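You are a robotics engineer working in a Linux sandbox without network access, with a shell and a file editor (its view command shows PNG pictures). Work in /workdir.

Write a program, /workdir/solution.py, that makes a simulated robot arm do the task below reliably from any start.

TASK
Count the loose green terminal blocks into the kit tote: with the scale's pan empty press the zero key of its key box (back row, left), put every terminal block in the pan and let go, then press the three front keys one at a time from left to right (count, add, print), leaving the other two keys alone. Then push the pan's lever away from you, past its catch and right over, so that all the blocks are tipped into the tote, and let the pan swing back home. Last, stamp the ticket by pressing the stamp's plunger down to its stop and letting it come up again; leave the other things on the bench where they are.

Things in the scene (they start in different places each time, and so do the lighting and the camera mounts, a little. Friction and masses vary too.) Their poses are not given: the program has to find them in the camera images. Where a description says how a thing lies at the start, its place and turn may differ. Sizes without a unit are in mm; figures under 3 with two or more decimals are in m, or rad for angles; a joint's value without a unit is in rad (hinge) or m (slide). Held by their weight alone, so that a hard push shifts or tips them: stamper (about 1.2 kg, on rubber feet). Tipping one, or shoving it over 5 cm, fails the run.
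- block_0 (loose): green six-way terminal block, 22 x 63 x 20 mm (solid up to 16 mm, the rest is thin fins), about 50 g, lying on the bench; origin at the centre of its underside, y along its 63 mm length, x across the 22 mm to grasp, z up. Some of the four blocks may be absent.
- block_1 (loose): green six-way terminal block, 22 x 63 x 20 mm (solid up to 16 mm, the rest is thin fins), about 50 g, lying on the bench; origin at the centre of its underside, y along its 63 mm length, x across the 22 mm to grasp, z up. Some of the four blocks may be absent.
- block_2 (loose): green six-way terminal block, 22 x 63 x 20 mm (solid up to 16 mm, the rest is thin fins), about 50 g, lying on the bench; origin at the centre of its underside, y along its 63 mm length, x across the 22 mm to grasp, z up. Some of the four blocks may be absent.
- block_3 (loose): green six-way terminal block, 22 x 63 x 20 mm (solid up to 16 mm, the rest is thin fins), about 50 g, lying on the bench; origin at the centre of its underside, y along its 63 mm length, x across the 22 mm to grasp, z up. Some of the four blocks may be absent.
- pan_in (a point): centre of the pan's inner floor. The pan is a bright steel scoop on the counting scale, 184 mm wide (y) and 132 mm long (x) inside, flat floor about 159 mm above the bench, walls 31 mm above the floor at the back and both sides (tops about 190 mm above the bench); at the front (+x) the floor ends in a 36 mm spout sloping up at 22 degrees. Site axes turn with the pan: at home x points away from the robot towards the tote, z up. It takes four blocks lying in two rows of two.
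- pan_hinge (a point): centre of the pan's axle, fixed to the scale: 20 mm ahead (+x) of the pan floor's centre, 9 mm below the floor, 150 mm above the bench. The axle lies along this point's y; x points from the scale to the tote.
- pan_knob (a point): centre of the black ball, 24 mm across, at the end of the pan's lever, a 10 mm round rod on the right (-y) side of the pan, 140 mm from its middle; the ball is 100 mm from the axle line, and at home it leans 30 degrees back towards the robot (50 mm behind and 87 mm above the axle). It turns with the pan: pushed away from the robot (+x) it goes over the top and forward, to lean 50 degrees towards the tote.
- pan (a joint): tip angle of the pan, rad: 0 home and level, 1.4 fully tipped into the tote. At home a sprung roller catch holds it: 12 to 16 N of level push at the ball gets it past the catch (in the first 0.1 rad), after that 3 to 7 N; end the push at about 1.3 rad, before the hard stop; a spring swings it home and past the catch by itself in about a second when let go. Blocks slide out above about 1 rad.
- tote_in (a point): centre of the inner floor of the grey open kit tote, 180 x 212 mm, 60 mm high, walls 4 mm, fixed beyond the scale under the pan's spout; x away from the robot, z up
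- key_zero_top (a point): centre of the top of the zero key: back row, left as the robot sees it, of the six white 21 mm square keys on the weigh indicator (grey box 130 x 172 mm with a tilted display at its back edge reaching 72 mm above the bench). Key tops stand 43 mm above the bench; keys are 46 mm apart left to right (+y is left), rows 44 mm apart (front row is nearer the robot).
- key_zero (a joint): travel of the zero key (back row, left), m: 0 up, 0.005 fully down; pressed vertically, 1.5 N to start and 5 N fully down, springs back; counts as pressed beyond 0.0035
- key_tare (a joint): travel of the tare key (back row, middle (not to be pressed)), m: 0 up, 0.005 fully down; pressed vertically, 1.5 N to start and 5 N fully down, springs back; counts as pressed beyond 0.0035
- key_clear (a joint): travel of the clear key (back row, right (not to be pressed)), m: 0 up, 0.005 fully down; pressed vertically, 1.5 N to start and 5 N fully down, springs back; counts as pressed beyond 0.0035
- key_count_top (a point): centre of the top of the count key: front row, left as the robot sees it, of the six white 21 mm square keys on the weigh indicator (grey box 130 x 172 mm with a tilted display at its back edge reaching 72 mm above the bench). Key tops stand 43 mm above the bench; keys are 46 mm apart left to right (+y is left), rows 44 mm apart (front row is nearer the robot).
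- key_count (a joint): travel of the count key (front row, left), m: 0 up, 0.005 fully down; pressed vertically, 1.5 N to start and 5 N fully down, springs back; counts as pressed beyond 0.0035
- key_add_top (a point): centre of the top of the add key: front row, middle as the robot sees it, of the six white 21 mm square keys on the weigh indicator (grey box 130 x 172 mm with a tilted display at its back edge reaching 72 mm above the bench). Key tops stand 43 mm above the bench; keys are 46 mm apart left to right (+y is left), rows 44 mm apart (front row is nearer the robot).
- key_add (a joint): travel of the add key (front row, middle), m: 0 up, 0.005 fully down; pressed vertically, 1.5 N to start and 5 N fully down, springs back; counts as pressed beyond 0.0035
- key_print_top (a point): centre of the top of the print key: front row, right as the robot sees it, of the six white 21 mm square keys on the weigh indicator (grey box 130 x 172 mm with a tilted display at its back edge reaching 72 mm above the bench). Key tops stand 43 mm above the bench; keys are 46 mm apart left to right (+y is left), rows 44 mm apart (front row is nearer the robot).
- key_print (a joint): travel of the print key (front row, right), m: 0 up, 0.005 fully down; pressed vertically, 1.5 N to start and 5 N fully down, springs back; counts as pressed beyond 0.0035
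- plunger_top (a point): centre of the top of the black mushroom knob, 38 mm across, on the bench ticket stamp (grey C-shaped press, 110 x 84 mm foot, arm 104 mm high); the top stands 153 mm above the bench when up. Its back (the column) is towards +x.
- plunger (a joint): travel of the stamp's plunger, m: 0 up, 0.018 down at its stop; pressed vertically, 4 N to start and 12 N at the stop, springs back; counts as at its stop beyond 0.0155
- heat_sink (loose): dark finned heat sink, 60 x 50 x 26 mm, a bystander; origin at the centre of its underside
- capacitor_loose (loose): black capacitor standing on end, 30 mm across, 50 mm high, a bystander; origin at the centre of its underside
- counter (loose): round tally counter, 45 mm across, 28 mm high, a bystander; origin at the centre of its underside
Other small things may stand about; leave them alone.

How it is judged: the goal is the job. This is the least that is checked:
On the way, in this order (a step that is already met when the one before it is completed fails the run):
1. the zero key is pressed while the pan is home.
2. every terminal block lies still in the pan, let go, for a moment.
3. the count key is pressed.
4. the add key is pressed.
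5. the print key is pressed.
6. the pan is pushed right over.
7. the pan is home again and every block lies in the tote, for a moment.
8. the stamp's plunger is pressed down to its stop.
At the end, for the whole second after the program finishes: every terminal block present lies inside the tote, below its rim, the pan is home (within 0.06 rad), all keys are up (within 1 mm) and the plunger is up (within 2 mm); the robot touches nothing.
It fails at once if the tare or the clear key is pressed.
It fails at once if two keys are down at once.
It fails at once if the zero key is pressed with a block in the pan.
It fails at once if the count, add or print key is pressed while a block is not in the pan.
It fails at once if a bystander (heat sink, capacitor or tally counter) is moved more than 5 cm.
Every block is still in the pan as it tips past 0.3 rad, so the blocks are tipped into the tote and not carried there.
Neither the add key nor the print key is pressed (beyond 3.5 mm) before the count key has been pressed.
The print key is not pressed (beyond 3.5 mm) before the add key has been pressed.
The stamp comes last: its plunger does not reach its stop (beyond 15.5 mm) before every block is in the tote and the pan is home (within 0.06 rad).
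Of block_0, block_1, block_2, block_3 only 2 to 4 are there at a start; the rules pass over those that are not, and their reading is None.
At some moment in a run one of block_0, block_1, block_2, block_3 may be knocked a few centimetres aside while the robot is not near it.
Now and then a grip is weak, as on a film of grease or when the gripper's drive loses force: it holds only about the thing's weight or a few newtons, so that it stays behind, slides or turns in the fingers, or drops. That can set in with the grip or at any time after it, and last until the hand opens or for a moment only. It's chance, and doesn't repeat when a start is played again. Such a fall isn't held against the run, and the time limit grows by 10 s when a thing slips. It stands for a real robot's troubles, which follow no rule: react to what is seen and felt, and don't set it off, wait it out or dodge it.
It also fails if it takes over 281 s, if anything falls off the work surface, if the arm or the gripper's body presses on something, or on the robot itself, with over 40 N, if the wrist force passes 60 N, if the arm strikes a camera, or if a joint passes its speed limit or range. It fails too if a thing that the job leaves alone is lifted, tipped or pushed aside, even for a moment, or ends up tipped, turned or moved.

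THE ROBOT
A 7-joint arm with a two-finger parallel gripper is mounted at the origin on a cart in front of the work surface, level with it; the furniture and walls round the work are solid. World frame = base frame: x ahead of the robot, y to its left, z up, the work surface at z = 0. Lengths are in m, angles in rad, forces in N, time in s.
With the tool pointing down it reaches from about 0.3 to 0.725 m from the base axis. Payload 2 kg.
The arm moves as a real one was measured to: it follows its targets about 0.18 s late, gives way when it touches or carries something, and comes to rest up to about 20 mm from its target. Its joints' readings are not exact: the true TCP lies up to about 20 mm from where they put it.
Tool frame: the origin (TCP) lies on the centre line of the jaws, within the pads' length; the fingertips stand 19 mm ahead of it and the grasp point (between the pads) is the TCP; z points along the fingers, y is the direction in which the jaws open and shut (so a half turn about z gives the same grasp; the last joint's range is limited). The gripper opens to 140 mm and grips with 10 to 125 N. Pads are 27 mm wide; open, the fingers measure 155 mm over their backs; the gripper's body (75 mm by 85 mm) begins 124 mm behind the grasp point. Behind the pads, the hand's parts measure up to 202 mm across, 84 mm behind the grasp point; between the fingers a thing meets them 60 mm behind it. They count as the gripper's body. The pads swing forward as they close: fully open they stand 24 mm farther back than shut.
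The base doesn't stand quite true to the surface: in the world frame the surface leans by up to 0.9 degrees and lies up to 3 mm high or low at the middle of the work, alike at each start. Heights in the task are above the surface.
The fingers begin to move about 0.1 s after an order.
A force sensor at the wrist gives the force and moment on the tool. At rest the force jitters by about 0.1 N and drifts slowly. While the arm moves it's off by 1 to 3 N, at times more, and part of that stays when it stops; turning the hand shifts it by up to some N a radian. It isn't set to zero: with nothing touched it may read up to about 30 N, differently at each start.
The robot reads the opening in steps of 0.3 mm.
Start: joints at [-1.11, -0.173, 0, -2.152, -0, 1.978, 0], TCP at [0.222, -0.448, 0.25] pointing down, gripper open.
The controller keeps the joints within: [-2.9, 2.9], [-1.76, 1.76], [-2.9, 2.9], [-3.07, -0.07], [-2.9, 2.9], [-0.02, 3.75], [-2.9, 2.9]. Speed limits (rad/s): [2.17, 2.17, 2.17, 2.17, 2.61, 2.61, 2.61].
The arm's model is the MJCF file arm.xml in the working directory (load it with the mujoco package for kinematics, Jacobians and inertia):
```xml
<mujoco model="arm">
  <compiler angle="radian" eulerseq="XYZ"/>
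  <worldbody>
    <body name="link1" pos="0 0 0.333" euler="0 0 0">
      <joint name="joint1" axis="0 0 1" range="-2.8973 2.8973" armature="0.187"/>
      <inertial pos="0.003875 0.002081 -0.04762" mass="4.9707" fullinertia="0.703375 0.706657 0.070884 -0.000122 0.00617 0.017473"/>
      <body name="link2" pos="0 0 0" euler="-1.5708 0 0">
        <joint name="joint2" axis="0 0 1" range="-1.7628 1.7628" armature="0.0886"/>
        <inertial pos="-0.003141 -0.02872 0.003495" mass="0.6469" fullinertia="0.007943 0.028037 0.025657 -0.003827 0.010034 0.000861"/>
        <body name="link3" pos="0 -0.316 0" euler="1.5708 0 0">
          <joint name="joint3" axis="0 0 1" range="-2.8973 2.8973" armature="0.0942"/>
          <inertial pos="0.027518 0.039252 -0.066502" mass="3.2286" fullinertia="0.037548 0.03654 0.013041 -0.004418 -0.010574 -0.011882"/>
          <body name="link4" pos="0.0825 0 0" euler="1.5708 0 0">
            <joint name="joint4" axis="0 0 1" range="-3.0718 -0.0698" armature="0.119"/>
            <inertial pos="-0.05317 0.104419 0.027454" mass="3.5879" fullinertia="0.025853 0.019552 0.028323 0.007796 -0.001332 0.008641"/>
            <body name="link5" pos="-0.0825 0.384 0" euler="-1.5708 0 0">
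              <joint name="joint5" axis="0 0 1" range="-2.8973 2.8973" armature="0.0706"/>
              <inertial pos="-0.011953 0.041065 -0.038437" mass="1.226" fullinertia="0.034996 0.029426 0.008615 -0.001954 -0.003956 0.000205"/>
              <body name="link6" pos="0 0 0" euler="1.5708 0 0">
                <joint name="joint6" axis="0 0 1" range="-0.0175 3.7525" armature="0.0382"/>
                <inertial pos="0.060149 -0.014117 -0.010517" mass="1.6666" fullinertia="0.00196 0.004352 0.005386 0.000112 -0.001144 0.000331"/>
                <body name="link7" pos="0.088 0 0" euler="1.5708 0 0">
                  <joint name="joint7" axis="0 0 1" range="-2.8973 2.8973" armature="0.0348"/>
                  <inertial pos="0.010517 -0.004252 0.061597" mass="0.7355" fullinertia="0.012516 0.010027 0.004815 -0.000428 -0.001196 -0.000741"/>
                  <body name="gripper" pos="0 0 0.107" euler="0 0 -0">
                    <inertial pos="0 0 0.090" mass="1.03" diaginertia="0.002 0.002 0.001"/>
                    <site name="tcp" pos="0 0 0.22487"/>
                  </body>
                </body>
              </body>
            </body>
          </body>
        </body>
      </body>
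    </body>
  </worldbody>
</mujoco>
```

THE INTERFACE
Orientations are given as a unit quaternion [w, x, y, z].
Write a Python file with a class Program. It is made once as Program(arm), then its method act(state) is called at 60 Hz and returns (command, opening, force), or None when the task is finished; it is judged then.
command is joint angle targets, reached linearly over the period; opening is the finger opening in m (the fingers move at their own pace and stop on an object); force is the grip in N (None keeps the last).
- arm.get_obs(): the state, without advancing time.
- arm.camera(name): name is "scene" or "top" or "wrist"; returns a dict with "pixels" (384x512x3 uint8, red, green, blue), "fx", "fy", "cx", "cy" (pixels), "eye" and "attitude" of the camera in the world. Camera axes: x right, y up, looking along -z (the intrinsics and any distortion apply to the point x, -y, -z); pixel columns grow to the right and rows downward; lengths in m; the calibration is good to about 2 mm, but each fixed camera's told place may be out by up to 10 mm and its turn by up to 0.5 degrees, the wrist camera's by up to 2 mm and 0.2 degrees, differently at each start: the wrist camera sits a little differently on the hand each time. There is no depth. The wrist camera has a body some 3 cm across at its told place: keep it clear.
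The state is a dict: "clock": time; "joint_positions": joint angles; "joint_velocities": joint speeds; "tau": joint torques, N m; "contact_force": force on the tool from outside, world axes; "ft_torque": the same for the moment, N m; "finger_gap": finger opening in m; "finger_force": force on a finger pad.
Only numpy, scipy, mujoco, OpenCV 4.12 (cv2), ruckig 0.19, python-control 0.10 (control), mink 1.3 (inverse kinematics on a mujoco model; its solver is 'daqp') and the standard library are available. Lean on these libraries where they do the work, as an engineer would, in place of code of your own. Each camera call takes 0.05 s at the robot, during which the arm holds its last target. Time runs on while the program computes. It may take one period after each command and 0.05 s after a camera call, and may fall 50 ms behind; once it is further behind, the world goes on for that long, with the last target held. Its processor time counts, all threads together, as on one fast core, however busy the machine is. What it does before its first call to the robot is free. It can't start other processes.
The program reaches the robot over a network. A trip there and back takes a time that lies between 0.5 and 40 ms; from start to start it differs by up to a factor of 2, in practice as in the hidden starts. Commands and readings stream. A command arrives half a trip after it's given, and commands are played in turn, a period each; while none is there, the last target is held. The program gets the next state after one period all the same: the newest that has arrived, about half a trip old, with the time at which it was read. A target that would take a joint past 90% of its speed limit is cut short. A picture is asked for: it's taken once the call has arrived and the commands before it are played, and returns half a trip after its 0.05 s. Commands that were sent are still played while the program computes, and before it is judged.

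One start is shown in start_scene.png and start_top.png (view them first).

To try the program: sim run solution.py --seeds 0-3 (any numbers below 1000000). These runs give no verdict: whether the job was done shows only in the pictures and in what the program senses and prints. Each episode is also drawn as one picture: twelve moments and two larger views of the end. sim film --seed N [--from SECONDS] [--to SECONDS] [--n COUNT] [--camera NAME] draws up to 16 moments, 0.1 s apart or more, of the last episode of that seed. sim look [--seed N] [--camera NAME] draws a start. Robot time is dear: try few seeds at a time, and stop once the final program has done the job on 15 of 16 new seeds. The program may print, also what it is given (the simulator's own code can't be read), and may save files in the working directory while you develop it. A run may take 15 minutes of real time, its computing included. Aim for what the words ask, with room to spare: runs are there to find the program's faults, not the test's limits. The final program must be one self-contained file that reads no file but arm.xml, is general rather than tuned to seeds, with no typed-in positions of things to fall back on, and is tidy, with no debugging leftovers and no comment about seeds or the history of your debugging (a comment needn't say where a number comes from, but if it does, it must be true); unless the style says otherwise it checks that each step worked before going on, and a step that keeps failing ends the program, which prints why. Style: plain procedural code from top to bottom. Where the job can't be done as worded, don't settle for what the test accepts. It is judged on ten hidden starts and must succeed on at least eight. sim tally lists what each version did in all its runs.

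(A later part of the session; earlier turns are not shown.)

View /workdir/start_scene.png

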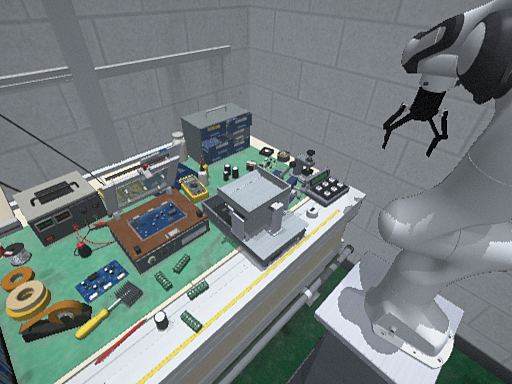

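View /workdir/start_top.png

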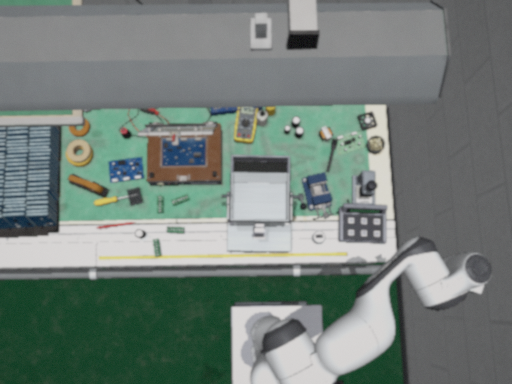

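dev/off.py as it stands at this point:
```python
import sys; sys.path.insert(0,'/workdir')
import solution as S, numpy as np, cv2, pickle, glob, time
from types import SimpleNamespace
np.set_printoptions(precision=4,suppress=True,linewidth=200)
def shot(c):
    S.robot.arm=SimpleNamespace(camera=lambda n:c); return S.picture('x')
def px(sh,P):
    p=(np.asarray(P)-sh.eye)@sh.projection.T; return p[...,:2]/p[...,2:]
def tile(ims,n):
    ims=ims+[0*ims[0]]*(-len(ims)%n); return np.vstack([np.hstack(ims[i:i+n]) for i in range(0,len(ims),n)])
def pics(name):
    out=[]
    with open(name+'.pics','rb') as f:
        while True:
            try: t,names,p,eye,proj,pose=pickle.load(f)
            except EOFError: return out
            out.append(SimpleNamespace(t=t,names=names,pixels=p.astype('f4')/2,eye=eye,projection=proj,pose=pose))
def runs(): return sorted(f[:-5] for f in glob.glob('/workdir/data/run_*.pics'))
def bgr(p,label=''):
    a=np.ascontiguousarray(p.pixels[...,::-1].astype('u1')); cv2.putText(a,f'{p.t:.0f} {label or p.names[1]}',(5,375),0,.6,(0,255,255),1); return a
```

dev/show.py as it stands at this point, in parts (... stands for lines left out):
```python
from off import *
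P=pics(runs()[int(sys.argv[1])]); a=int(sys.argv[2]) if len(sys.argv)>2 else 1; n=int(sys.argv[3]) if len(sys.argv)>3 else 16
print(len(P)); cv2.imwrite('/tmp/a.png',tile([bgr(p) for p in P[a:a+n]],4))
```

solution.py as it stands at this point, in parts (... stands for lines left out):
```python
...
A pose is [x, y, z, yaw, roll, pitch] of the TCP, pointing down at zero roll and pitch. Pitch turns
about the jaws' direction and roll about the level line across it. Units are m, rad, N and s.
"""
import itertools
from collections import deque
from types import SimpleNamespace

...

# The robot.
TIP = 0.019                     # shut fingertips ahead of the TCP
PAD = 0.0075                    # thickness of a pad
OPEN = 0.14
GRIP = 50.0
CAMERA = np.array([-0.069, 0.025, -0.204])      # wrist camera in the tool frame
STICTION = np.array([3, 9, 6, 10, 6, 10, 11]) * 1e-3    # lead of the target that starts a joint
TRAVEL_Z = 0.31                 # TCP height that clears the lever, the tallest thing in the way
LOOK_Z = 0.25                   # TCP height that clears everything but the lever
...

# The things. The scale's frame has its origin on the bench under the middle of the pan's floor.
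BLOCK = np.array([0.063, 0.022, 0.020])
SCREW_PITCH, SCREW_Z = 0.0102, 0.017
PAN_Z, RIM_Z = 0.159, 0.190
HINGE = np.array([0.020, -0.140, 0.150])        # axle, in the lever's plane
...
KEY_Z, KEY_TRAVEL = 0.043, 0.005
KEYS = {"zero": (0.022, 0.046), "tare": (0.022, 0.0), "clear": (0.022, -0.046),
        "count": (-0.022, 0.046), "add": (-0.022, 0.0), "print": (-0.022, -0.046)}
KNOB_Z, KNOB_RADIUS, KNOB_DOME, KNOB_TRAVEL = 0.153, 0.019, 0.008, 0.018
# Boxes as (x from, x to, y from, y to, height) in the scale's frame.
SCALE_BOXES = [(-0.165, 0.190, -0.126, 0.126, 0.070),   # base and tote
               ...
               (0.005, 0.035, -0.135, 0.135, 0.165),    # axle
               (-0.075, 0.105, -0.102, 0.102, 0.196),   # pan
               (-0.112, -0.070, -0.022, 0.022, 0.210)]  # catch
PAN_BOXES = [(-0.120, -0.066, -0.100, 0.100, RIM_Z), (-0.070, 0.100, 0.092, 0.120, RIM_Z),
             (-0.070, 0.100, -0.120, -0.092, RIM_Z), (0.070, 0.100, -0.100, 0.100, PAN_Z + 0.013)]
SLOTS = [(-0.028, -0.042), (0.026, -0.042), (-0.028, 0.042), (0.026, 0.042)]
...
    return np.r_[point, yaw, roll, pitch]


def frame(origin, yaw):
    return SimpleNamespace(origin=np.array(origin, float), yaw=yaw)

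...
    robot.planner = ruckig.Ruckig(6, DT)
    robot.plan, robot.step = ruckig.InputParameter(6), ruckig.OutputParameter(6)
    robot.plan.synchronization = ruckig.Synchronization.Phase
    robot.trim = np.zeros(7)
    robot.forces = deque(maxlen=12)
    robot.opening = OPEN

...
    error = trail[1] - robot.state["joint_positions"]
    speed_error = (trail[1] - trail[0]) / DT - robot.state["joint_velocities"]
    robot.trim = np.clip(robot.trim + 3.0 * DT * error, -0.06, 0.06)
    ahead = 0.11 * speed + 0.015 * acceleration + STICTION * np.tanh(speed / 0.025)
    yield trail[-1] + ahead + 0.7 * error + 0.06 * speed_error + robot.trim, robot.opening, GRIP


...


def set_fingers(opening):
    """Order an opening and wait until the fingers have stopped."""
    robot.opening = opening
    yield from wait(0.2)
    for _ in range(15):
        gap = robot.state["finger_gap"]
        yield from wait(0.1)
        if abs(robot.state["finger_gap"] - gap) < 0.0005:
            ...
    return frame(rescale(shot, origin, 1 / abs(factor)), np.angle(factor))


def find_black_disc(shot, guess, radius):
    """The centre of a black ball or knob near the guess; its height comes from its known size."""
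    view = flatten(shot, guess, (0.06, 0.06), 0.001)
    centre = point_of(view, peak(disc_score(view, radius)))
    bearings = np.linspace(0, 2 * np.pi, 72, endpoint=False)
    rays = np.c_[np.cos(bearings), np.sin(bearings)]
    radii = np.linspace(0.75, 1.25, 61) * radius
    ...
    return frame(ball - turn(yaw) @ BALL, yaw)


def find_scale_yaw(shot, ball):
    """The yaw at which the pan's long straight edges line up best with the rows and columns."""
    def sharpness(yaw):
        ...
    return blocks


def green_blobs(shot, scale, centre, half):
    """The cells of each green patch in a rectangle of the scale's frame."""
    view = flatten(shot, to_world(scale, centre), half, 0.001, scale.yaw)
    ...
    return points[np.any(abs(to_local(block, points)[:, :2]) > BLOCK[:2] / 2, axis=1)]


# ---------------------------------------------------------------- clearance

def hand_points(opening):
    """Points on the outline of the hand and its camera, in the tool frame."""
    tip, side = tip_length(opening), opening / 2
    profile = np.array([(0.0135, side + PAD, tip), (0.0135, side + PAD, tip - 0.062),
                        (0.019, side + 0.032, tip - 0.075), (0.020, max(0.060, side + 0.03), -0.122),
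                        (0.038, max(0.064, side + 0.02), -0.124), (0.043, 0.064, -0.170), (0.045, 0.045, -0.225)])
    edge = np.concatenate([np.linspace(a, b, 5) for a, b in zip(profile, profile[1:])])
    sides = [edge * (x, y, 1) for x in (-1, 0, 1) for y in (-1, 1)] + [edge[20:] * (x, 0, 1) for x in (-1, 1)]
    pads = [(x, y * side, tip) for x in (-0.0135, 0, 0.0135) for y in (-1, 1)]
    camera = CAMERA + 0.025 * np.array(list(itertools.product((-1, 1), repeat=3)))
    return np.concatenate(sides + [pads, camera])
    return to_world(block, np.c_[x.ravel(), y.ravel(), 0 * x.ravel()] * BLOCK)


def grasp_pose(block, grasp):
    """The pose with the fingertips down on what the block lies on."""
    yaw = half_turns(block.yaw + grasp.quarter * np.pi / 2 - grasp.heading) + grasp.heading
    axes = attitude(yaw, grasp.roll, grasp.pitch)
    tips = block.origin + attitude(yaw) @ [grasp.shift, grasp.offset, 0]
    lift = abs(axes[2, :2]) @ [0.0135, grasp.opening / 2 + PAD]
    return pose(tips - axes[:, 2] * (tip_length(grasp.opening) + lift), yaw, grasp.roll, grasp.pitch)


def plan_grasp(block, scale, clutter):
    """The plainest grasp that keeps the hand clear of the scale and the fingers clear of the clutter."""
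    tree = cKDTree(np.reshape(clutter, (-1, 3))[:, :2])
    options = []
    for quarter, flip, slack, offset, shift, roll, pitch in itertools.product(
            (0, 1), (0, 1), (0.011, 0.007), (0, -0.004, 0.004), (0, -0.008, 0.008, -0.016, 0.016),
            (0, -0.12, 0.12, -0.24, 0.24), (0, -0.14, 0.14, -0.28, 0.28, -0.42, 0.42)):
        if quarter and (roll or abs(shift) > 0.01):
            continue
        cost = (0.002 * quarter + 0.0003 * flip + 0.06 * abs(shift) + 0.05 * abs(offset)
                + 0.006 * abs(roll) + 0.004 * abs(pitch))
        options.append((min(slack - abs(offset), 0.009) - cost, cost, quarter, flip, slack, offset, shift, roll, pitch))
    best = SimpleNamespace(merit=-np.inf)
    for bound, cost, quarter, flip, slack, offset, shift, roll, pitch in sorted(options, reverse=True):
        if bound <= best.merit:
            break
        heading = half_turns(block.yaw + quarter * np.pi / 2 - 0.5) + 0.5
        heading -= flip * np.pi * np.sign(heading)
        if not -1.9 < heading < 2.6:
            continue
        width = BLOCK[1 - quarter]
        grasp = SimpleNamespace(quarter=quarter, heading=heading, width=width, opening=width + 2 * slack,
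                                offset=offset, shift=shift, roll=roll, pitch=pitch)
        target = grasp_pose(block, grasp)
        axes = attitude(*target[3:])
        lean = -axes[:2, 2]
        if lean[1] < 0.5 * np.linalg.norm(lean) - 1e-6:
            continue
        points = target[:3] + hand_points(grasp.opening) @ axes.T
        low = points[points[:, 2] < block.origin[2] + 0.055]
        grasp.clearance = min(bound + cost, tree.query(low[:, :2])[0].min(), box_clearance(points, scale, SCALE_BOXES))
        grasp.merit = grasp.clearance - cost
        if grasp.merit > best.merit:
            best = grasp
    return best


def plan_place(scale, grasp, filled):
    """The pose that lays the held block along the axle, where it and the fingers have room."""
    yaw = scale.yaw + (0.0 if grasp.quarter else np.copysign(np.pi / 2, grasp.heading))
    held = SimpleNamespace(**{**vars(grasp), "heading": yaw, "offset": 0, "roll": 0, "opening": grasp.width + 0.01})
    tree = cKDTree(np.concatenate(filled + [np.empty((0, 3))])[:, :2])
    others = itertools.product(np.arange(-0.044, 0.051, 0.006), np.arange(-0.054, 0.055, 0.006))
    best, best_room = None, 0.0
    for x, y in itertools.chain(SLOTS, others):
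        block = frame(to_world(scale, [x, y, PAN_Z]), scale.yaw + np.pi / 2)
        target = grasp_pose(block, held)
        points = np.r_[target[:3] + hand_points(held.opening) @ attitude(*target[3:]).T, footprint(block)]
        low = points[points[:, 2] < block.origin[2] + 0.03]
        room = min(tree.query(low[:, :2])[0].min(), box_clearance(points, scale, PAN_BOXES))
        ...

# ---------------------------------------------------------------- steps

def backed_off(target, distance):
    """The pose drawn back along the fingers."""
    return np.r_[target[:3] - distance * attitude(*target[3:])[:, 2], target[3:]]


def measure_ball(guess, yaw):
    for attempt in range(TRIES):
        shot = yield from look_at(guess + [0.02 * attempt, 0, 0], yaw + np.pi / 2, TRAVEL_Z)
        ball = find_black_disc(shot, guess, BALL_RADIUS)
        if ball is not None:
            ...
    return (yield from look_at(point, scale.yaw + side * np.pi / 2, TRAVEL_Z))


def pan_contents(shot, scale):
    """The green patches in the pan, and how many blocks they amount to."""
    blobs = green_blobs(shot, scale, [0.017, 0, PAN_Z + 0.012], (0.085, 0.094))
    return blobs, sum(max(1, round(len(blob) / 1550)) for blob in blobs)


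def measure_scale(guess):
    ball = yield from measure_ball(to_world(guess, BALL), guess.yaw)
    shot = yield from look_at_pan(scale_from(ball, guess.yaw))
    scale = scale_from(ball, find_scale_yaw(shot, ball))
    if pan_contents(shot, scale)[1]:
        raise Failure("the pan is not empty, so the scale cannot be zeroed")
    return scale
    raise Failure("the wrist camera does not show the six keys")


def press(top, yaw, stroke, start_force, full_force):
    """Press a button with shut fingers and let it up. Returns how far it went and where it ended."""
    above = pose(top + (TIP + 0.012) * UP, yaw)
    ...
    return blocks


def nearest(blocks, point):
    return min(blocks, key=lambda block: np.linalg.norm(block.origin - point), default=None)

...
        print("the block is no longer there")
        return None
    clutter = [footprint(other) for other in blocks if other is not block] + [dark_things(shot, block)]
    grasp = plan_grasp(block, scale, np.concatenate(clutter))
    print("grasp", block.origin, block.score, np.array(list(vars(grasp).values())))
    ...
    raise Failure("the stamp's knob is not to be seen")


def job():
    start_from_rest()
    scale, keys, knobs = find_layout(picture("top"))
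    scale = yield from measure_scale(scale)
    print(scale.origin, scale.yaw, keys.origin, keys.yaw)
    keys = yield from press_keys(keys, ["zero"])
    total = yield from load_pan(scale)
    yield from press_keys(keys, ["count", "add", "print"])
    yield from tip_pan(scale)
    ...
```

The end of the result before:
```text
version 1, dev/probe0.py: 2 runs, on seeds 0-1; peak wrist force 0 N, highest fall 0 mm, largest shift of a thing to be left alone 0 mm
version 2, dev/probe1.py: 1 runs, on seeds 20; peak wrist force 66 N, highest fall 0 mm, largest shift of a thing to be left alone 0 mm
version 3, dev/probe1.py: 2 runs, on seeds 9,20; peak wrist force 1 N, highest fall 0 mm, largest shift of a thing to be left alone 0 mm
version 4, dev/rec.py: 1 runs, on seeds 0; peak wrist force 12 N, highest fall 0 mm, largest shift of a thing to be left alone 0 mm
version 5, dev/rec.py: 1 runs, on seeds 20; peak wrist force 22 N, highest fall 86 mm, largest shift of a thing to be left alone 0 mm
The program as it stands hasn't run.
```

```bash
cd /workdir && python - <<'E'
s=open('solution.py').read()
def rep(a,b):
    global s
    assert s.count(a)==1,(a,s.count(a)); s=s.replace(a,b)
def span(a,b,new):
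    global s
    i=s.index(a); j=s.index(b,i); s=s[:i]+new+s[j:]
rep("GRIP = 50.0","GRIP = 40.0")
rep("STICTION = np.array([3, 9, 6, 10, 6, 10, 11]) * 1e-3    # lead of the target that starts a joint",
    "FRICTION = np.array([5, 5, 6, 5, 6, 16, 11]) * 1e-3     # lead of each joint's target against friction")
rep("    robot.trim = np.zeros(7)\n","    robot.trim, robot.direction = np.zeros(7), np.zeros(7)\n")
rep("    ahead = 0.11 * speed + 0.015 * acceleration + STICTION * np.tanh(speed / 0.025)\n",
    "    robot.direction = np.clip(robot.direction + speed * DT / 0.0007, -1, 1)\n    ahead = 0.11 * speed + 0.015 * acceleration + FRICTION * robot.direction\n")
rep("KNOB_Z, KNOB_RADIUS, KNOB_DOME, KNOB_TRAVEL = 0.153, 0.019, 0.008, 0.018",
    "KNOB_Z, KNOB_RADIUS, KNOB_TRAVEL = 0.153, 0.019, 0.018\nKNOB_DOME = 0.016               # the knob's top above the height that its outline gives")
rep("SCREW_PITCH, SCREW_Z = 0.0102, 0.017","BLOCK_AREA = 0.00145            # of a block's outline seen from above, with a little of its sides\nSCREW_PITCH, SCREW_Z = 0.0102, 0.017")
span("PAN_BOXES =","SLOTS",'''PAN_BOXES = [(-0.120, -0.066, -0.100, 0.100, RIM_Z),    # back wall
             (-0.070, 0.100, 0.092, 0.120, RIM_Z),      # left wall
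             (-0.070, 0.100, -0.120, -0.092, RIM_Z),    # right wall
             (0.070, 0.100, -0.100, 0.100, 0.172),      # spout
             (-0.045, 0.025, -0.155, -0.125, 0.250)]    # lever
# Blocks laid along the axle roll out sideways and cannot end up on end in the tote. The right pair
# is filled first, so that no block is carried over another.
''')
rep("def find_black_disc(shot, guess, radius):","def find_black_disc(shot, guess, radius):")
rep("""    centre = point_of(view, peak(disc_score(view, radius)))
""","""    score = disc_score(view, radius)
    if score.max() < 0.2:
        return None
    centre = point_of(view, peak(score))
""")
span("def green_blobs","# ---------------------------------------------------------------- clearance",'''def green_patches(shot, scale, centre, half):
    """The points, one per square millimetre, of each green patch in a rectangle of the scale's frame."""
    view = flatten(shot, to_world(scale, centre), half, 0.001, scale.yaw)
    green, yellow = colours(shot, view)
    mask = (cv2.blur(np.minimum(green, yellow), (3, 3)) > 0.11) & (view.pixels[..., 1] > 16)
    mask = cv2.morphologyEx(mask.astype(np.uint8), cv2.MORPH_CLOSE, np.ones((7, 7)))
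    mask = cv2.morphologyEx(mask, cv2.MORPH_OPEN, np.ones((9, 9)))
    count, labels = cv2.connectedComponents(mask)
    patches = [point_of(view, np.argwhere(labels == k)) for k in range(1, count)]
    return [patch for patch in patches if len(patch) > 250]


def count_blocks(patches):
    return sum(max(1, round(len(patch) * 1e-6 / BLOCK_AREA)) for patch in patches)


def dark_things(shot, block, darkness):
    """Points round the block that are not green and are darker than that share of the bench's white."""
    view = flatten(shot, block.origin + 0.01 * UP, (0.09, 0.09), 0.001)
    green, _ = colours(shot, view)
    value = view.pixels.max(axis=2)
    dark = value < darkness * np.percentile(shot.pixels.max(axis=2), 95)
    dark &= (cv2.blur(green, (3, 3)) < 0.2) | (value < 25)
    mask = cv2.morphologyEx(dark.astype(np.uint8), cv2.MORPH_CLOSE, np.ones((5, 5)))
    # The capacitor shows as a black ring round a bright top.
    outlines, _ = cv2.findContours(mask, cv2.RETR_LIST, cv2.CHAIN_APPROX_SIMPLE)
    for outline in outlines:
        if cv2.contourArea(outline) < 1100:
            cv2.drawContours(mask, [outline], -1, 1, cv2.FILLED)
    points = point_of(view, np.argwhere(cv2.morphologyEx(mask, cv2.MORPH_OPEN, np.ones((13, 13)))))
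    return points[np.any(abs(to_local(block, points)[:, :2]) > BLOCK[:2] / 2 + 0.002, axis=1)]


''')
span("def grasp_pose","def plan_place",'''def grasp_pose(block, grasp):
    """The pose with the fingertips down on what the block lies on."""
    yaw = half_turns(block.yaw + grasp.endwise * np.pi / 2 - grasp.heading) + grasp.heading
    axes = attitude(yaw, grasp.roll, grasp.pitch)
    tips = block.origin + attitude(yaw) @ [grasp.shift, grasp.offset, 0]
    lift = abs(axes[2, :2]) @ [PAD_WIDTH / 2, grasp.opening / 2 + PAD]
    return pose(tips - axes[:, 2] * (tip_length(grasp.opening) + lift), yaw, grasp.roll, grasp.pitch)


def hand_at(target, opening):
    return target[:3] + hand_points(opening) @ attitude(*target[3:]).T


def grasp_options(block):
    """Grasps across the block or by its ends, off its middle (shift along the pads, offset along the
    jaws) and leaning, each with a cost in metres of clearance for being less plain."""
    for endwise, flipped, slack, offset, shift, roll, pitch in itertools.product(
            (0, 1), (0, 1), (0.011, 0.007), (0, -0.004, 0.004), (0, -0.008, 0.008, -0.016, 0.016),
            (0, -0.12, 0.12, -0.24, 0.24), (0, -0.14, 0.14, -0.28, 0.28, -0.42, 0.42)):
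        heading = half_turns(block.yaw + endwise * np.pi / 2 - 0.5) + 0.5
        heading -= flipped * np.copysign(np.pi, heading)
        if not -1.9 < heading < 2.6 or endwise and (roll or abs(shift) > 0.01):
            continue
        cost = (0.002 * endwise + 0.0003 * flipped + 0.06 * abs(shift) + 0.05 * abs(offset)
                + 0.006 * abs(roll) + 0.004 * abs(pitch))
        width = BLOCK[1 - endwise]
        yield SimpleNamespace(endwise=endwise, heading=heading, width=width, opening=width + 2 * slack,
                              offset=offset, shift=shift, roll=roll, pitch=pitch, cost=cost,
                              clearance=min(slack - abs(offset), 0.009))


def plan_grasp(block, scale, clutter):
    """The plainest grasp that keeps the hand off the scale and the fingers off the clutter, or None."""
    def merit(grasp):
        return grasp.clearance - grasp.cost

    tree, best = cKDTree(clutter[:, :2]), None
    for grasp in sorted(grasp_options(block), key=merit, reverse=True):
        if best and merit(grasp) <= merit(best):
            break
        target = grasp_pose(block, grasp)
        lean = -attitude(*target[3:])[:2, 2]
        if lean[1] < 0.5 * np.linalg.norm(lean) - 1e-6:     # the hand leans only away from the scale
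            continue
        points = hand_at(target, grasp.opening)
        low = points[points[:, 2] < block.origin[2] + 0.055]
        grasp.clearance = min(grasp.clearance, tree.query(low[:, :2])[0].min(),
                              box_clearance(points, scale, SCALE_BOXES))
        if grasp.clearance > 0.002 and (best is None or merit(grasp) > merit(best)):
            best = grasp
    return best


''')
rep("grasp.quarter else","grasp.endwise else")
rep("np.r_[target[:3] + hand_points(held.opening) @ attitude(*target[3:]).T, footprint(block)]","np.r_[hand_at(target, held.opening), footprint(block)]")
rep("PAD = 0.0075                    # thickness of a pad","PAD, PAD_WIDTH = 0.0075, 0.027  # thickness and width of a pad")
rep("def hand_points(opening):","@functools.cache\ndef hand_points(opening):")
rep("import itertools\n","import functools\nimport itertools\n")
rep('''    tip, side = tip_length(opening), opening / 2
    profile = np.array([(0.0135, side + PAD, tip), (0.0135, side + PAD, tip - 0.062),
                        (0.019, side + 0.032, tip - 0.075), (0.020, max(0.060, side + 0.03), -0.122),
                        (0.038, max(0.064, side + 0.02), -0.124), (0.043, 0.064, -0.170), (0.045, 0.045, -0.225)])
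''','''    tip, side, half = tip_length(opening), opening / 2, PAD_WIDTH / 2
    profile = np.array([(half, side + PAD, tip), (half, side + PAD, tip - 0.062),
                        (0.019, side + 0.032, tip - 0.075), (0.020, max(0.060, side + 0.03), -0.122),
                        (0.038, max(0.064, side + 0.02), -0.124), (0.043, 0.064, -0.170),
                        (0.045, 0.045, -0.225)])
''')
rep("for x in (-0.0135, 0, 0.0135)","for x in (-half, 0, half)")
span("def pan_contents","def measure_scale",'''def pan_contents(shot, scale):
    return green_patches(shot, scale, [0.014, 0, PAN_Z + 0.012], (0.082, 0.094))


''')
rep("    if pan_contents(shot, scale)[1]:","    if pan_contents(shot, scale):")
span("def press(top","def nearest",'''def press(name, top, yaw, stroke, start_force, full_force):
    """Press a button to its stop with shut fingers and let it up. Returns whether it went its stroke."""
    above = pose(top + (TIP + 0.014) * UP, yaw)
    robot.opening = 0.0
    yield from travel(pose(at_height(top, robot.pose[2]), yaw))
    yield from set_fingers(0.0)
    yield from travel(above)
    yield from settle()
    before, trim, trace = force(12), robot.trim, []

    def bottomed():
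        trace.append((measured_pose()[2], force()[2] - before[2]))
        return np.linalg.norm(force() - before) > full_force

    stopped = yield from glide(pose(top + (TIP - stroke - 0.025) * UP, yaw), CREEP, bottomed)
    robot.trim = trim
    yield from glide(above, SLOW)
    heights, forces = np.transpose(trace)
    travelled = min(heights[forces < start_force], default=heights[0]) - heights[-1]
    print(f"{name} pressed {travelled * 1000:.1f} mm with {forces[-1]:.0f} N")
    return stopped and travelled > stroke - 0.0025


def press_keys(guess, names):
    keys = yield from measure_keys(guess)
    for name in names:
        for _ in range(TRIES):
            top = to_world(keys, [*KEYS[name], 0])
            if (yield from press(f"{name} key", top, keys.yaw, KEY_TRAVEL, 1.3, 10.0)):
                break
            keys = yield from measure_keys(keys)
        else:
            raise Failure(f"the {name} key does not go down")


def survey(scale, bench_z, expected=0):
    """The blocks on the bench to the left of the scale, and the most that one picture showed upright.

    If there are fewer than expected, the rest are looked for as overturned ones.
    """
    middle, half = np.array([np.mean(BENCH_X), scale.origin[1] + 0.32, bench_z]), (np.ptp(BENCH_X) / 2, 0.21)
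    shots = []
    for ahead, left in ((0.005, -0.12), (-0.045, 0.01)):
        shots.append((yield from look_at(middle + [ahead, left, 0], 0.0, TRAVEL_Z)))
    sightings = [find_blocks(shot, middle, half) for shot in shots]
    blocks = distinct(sightings)
    if len(blocks) < expected:
        blocks = distinct([find_blocks(shot, middle, half, overturned=True) for shot in shots])[:expected]
    return blocks, max(map(len, sightings))


def distinct(sightings):
    """The blocks of several pictures, each once, surest first."""
    blocks = []
    for block in sorted(itertools.chain(*sightings), key=lambda block: -block.score):
        if all(np.any(abs(to_local(other, block.origin)[:2]) > (0.04, 0.017)) for other in blocks):
            blocks.append(block)
    return blocks


''')
span("def pick(","def job():",'''def choose_grasp(guess, scale, snags):
    """Look down on the block near the guess. Returns it and a grasp for it; either may be None."""
    shot = yield from look_at(guess.origin, 0.0, LOOK_Z)
    blocks = find_blocks(shot, guess.origin, (0.09, 0.09), guess.overturned)
    block = nearest([block for block in blocks if block.score > 0.6 * guess.score], guess.origin)
    if block is None:
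        return None, None
    others = [footprint(other) for other in blocks if other is not block and other.score > 0.5]
    for darkness in (0.38, 0.25):       # the second keeps a deep shadow from passing for a thing
        grasp = plan_grasp(block, scale, np.concatenate(others + snags + [dark_things(shot, block, darkness)]))
        if grasp:
            break
    return block, grasp


def close_on(block, grasp, snags):
    """From just over the block, feel for the bench and close the fingers. Returns whether they hold it."""
    target = grasp_pose(block, grasp)
    robot.opening = grasp.opening
    yield from travel(backed_off(target, 0.04), SLOW)
    yield from settle()
    touch = yield from move(backed_off(target, 0.012), 0.04, 6.0)
    if touch is None:
        touch = yield from move(backed_off(target, -0.02), CREEP, 5.0)
    if touch is None or touch[2] - target[2] > 0.012:
        print("the fingers did not come down on the bench beside the block")
        points = hand_at(target, grasp.opening)
        snags.append(points[points[:, 2] < block.origin[2] + 0.01])
        return False
    grasp.bench_z = block.origin[2] + touch[2] - target[2]
    swing = tip_length(grasp.width) - tip_length(grasp.opening)
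    yield from glide(backed_off(touch, 0.003 + swing), SLOW)
    for robot.opening in np.arange(grasp.opening, grasp.width - 0.006, -0.06 * DT):
        yield from tick()
    yield from set_fingers(0.0)
    if holding(grasp):
        return True
    print("the fingers missed the block")
    yield from set_fingers(grasp.opening)
    return False


def pick(guess, scale, snags):
    """Grasp the block near the guess and lift it. Returns the grasp, or None if that did not work."""
    block, grasp = yield from choose_grasp(guess, scale, snags)
    if grasp is None:
        print("the block has no room round it for the fingers" if block else "the block has moved")
        return None
    target = grasp_pose(block, grasp)
    high = backed_off(target, LOOK_Z - target[2])
    robot.opening = max(grasp.opening, 0.05)
    yield from travel(high)
    yield from travel(backed_off(target, 0.07))
    yield from settle()
    yaws = block.yaw + np.radians(np.arange(-9, 10, 1.5))
    seen = find_blocks(picture("wrist"), block.origin, (0.016, 0.016), block.overturned, 0.0008, yaws)
    if not seen:
        print("the block has moved")
    held = bool(seen) and (yield from close_on(seen[0], grasp, snags))
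    yield from glide(backed_off(robot.pose, 0.03), SLOW)
    yield from glide(high, FAST)
    if held and not holding(grasp):
        print("the block slipped out as it was lifted")
        return None
    return grasp if held else None


def place(scale, grasp, filled):
    """Carry the held block in over the pan's left wall and set it down by touch."""
    target = plan_place(scale, grasp, filled)
    over = shifted(target, 0.075 * UP)
    gate = shifted(over, turn(scale.yaw) @ [0, 0.2 - to_local(scale, over[:3])[1], 0])
    for waypoint in (gate, over):
        yield from travel(waypoint)
        if not holding(grasp):
            print("the block slipped out on the way")
            return
    yield from settle(0.003)
    touch = yield from move(shifted(target, 0.014 * UP), SLOW, 7.0)
    if touch is None:
        touch = yield from move(shifted(target, -0.02 * UP), CREEP, 4.5)
    if touch is None:
        raise Failure("the pan's floor is not where it was seen")
    if not holding(grasp):
        print("the block slipped out over the pan")
    else:
        yield from set_fingers(grasp.width + 0.01)
    yield from glide(shifted(touch, 0.035 * UP), SLOW)


def load_pan(scale):
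    """Put every block in the pan, checking the pan after each. Returns how many there are."""
    bench_z, filled, snags, setbacks = scale.origin[2], [], [], 0
    waiting, total = yield from survey(scale, bench_z)
    print(f"{total} blocks on the bench")
    while waiting or count_blocks(filled) < max(total, 1):
        before, grasp = count_blocks(filled), None
        if setbacks > 2 * TRIES:
            raise Failure(f"only {before} of {total} blocks could be put in the pan")
        if waiting:
            grasp = yield from pick(waiting.pop(setbacks % len(waiting)), scale, snags)
        if grasp:
            bench_z = grasp.bench_z
            yield from place(scale, grasp, filled)
        if grasp or not waiting:
            side = np.copysign(1.0, robot.pose[3])
            filled = pan_contents((yield from look_at_pan(scale, side)), scale)
        inside = count_blocks(filled)
        setbacks += inside <= before
        if inside <= before or not waiting:
            waiting, seen = yield from survey(scale, bench_z, total - inside)
            total = max(total, inside + seen)
    print(f"{total} blocks in the pan and none left on the bench")
    return total


def lever_pose(scale, angle, gap=0.0):
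    """The pose with the back of the shut fingers on the ball when the pan is tipped by the angle."""
    ball = HINGE + LEVER * np.array([np.sin(LEVER_HOME + angle), 0, np.cos(LEVER_HOME + angle)])
    lean = 0.22 * angle         # keeps the fingertips off the rod
    ahead, along = np.array([np.cos(lean), 0, -np.sin(lean)]), np.array([np.sin(lean), 0, np.cos(lean)])
    tcp = ball - (BALL_RADIUS + PAD + gap) * ahead + (TIP - 0.013) * along
    return pose(to_world(scale, tcp), scale.yaw + np.pi / 2, lean)


def push_lever(scale):
    """Push the lever over and slip off it sideways. Returns whether it was held right over."""
    start = lever_pose(scale, 0.0, gap=0.014)
    robot.opening = 0.0
    yield from travel(np.r_[start[:2], TRAVEL_Z, start[3:]])
    yield from set_fingers(0.0)
    yield from travel(start, SLOW)
    yield from settle()
    before, trim = force(12), robot.trim
    yield from glide(lever_pose(scale, 0.0), CREEP)
    for share in np.linspace(0, 1, round(4.5 / DT)):
        if np.linalg.norm(force() - before) > 30.0:
            break
        robot.pose = lever_pose(scale, TIPPED * (1 - np.cos(np.pi * share)) / 2)
        yield from tick()
    robot.plan.current_position = robot.pose
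    yield from wait(1.2)
    loaded, short = force(12), np.linalg.norm(measured_pose()[:3] - lever_pose(scale, TIPPED)[:3])
    robot.trim = trim
    yield from glide(shifted(robot.pose, turn(scale.yaw) @ [0, -0.055, 0]), 0.12)
    yield from wait(1.0)
    spring = np.linalg.norm(loaded - force(12))
    print(f"lever held over against {spring:.1f} N, {short * 1000:.1f} mm from the end of the push")
    return spring > 1.5 and short < 0.006


def tip_pan(scale):
    for _ in range(TRIES):
        scale = scale_from((yield from measure_ball(to_world(scale, BALL), scale.yaw)), scale.yaw)
        pushed = yield from push_lever(scale)
        ball = yield from measure_ball(to_world(scale, BALL), scale.yaw)
        if abs(to_local(scale, ball)[0] - BALL[0]) > 0.005:
            raise Failure("the pan did not swing back home")
        if pushed and not pan_contents((yield from look_at_pan(scale)), scale):
            return
    raise Failure("the pan could not be pushed over and emptied")


def check_tote(scale, total):
    """Blocks in the tote may hide one another or lie under the pan, so half of them in sight will do."""
    shot = yield from look_at(to_world(scale, [0.17, -0.02, 0]), scale.yaw + np.pi / 2, TRAVEL_Z)
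    seen = count_blocks(green_patches(shot, scale, [0.11, 0, 0.018], (0.072, 0.102)))
    print(f"pan home and empty at {robot.state['clock']:.1f} s; about {seen} blocks in sight in the tote")
    if seen < total // 2:
        raise Failure("the blocks are not to be seen in the tote")


def measure_knob(guesses):
    """The top of the stamp's knob, at the first of the guesses that shows one."""
    for aside in (0.0, 0.04):
        for guess in guesses:
            shot = yield from look_at(guess - [0.03, aside, 0], 0.0, LOOK_Z, via=TRAVEL_Z)
            knob = find_black_disc(shot, at_height(guess, KNOB_Z - KNOB_DOME), KNOB_RADIUS)
            if knob is not None:
                return knob + KNOB_DOME * UP
    raise Failure("the stamp's knob is not to be seen")


def stamp(guesses):
    for _ in range(TRIES):
        top = yield from measure_knob(guesses)
        if (yield from press("stamp", top, 0.0, KNOB_TRAVEL, 2.5, 19.0)):
            return
        guesses = [top]
    raise Failure("the stamp's plunger does not go down to its stop")


''')
rep("""    print(scale.origin, scale.yaw, keys.origin, keys.yaw)
    keys = yield from press_keys""","    yield from press_keys")
span("def backed_off","def measure_ball","")
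rep("def frame(origin",'''def shifted(target, offset):
    return np.r_[target[:3] + offset, target[3:]]


def backed_off(target, distance):
    """The pose drawn back along the fingers."""
    return shifted(target, -distance * attitude(*target[3:])[:, 2])


def frame(origin''')
rep('''    """Order an opening and wait until the fingers have stopped."""
    robot.opening = opening
''','''    """Order an opening and wait until the fingers have stopped."""
    robot.opening = opening
    if abs(robot.state["finger_gap"] - opening) < 0.001:
        return
''')
rep("""    for robot.opening in np.arange(grasp.opening, grasp.width - 0.006, -0.06 * DT):
        yield from tick()""","""    while robot.opening > grasp.width - 0.006:
        robot.opening -= 0.06 * DT
        yield from tick()""")
open('solution.py','w').write(s)
E
cat >> dev/rec_tail.py <<'E'
def _wrap(name, show):
    f = globals()[name]
    def g(*a, **k):
        r = f(*a, **k); show(r, a); return r
    globals()[name] = g
_wrap('plan_grasp', lambda r, a: print('  grasp', a[0].origin, round(float(a[0].score), 2), r and np.array(list(vars(r).values()))))
_wrap('distinct', lambda r, a: print('  seen', [[round(float(b.score), 2) for b in s] for s in a[0]]))
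_wrap('green_patches', lambda r, a: print('  patches', [len(p) for p in r]))
_wrap('find_black_disc', lambda r, a: print('  disc', r))
_wrap('find_scale_yaw', lambda r, a: print('  yaw', np.degrees(r)))
_wrap('find_keys', lambda r, a: print('  keys', r and (r.origin, r.yaw)))
E
cat > dev/t_d.py <<'E'
from off import *
shots=[p for r in runs() for p in pics(r) if p.names[1] in('pick','choose_grasp')]
shots=shots[:3]+shots[-13:]
ims=[]
for sh in shots[:12]:
    a=bgr(sh)
    for b in S.find_blocks(sh,np.array([.465,.36,0.008]),(.155,.21)):
        for p in px(sh,S.dark_things(sh,b,.38)[::5]).round().astype(int): cv2.circle(a,tuple(p),0,(0,0,255))
    # pretend a block lies next to the capacitor
    for o in ([.40,.46,.008],):
        for p in px(sh,S.dark_things(sh,S.frame(np.array(o)+[0,-.0,0],0),.38)[::5]).round().astype(int): cv2.circle(a,tuple(p),0,(255,0,255))
    ims.append(a)
cv2.imwrite('/tmp/a.png',tile(ims,4))
for r in runs():
    for p in pics(r):
        if 'measure_ball' in p.names[:2] : 
            g=np.r_[p.eye[:2],.237];v=S.flatten(p,g,(.06,.06),.001);print('ball',S.disc_score(v,.012).max(),S.find_black_disc(p,g,.012))
E
python dev/t_d.py
```

View /tmp/a.png

```text
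ball 1.5091789 [ 0.4619 -0.1089  0.2416]
ball 1.131804 [ 0.447  -0.1082  0.2422]
ball 1.1308231 [ 0.4468 -0.1083  0.2425]
ball 1.1423812 [ 0.4469 -0.1082  0.2425]
```

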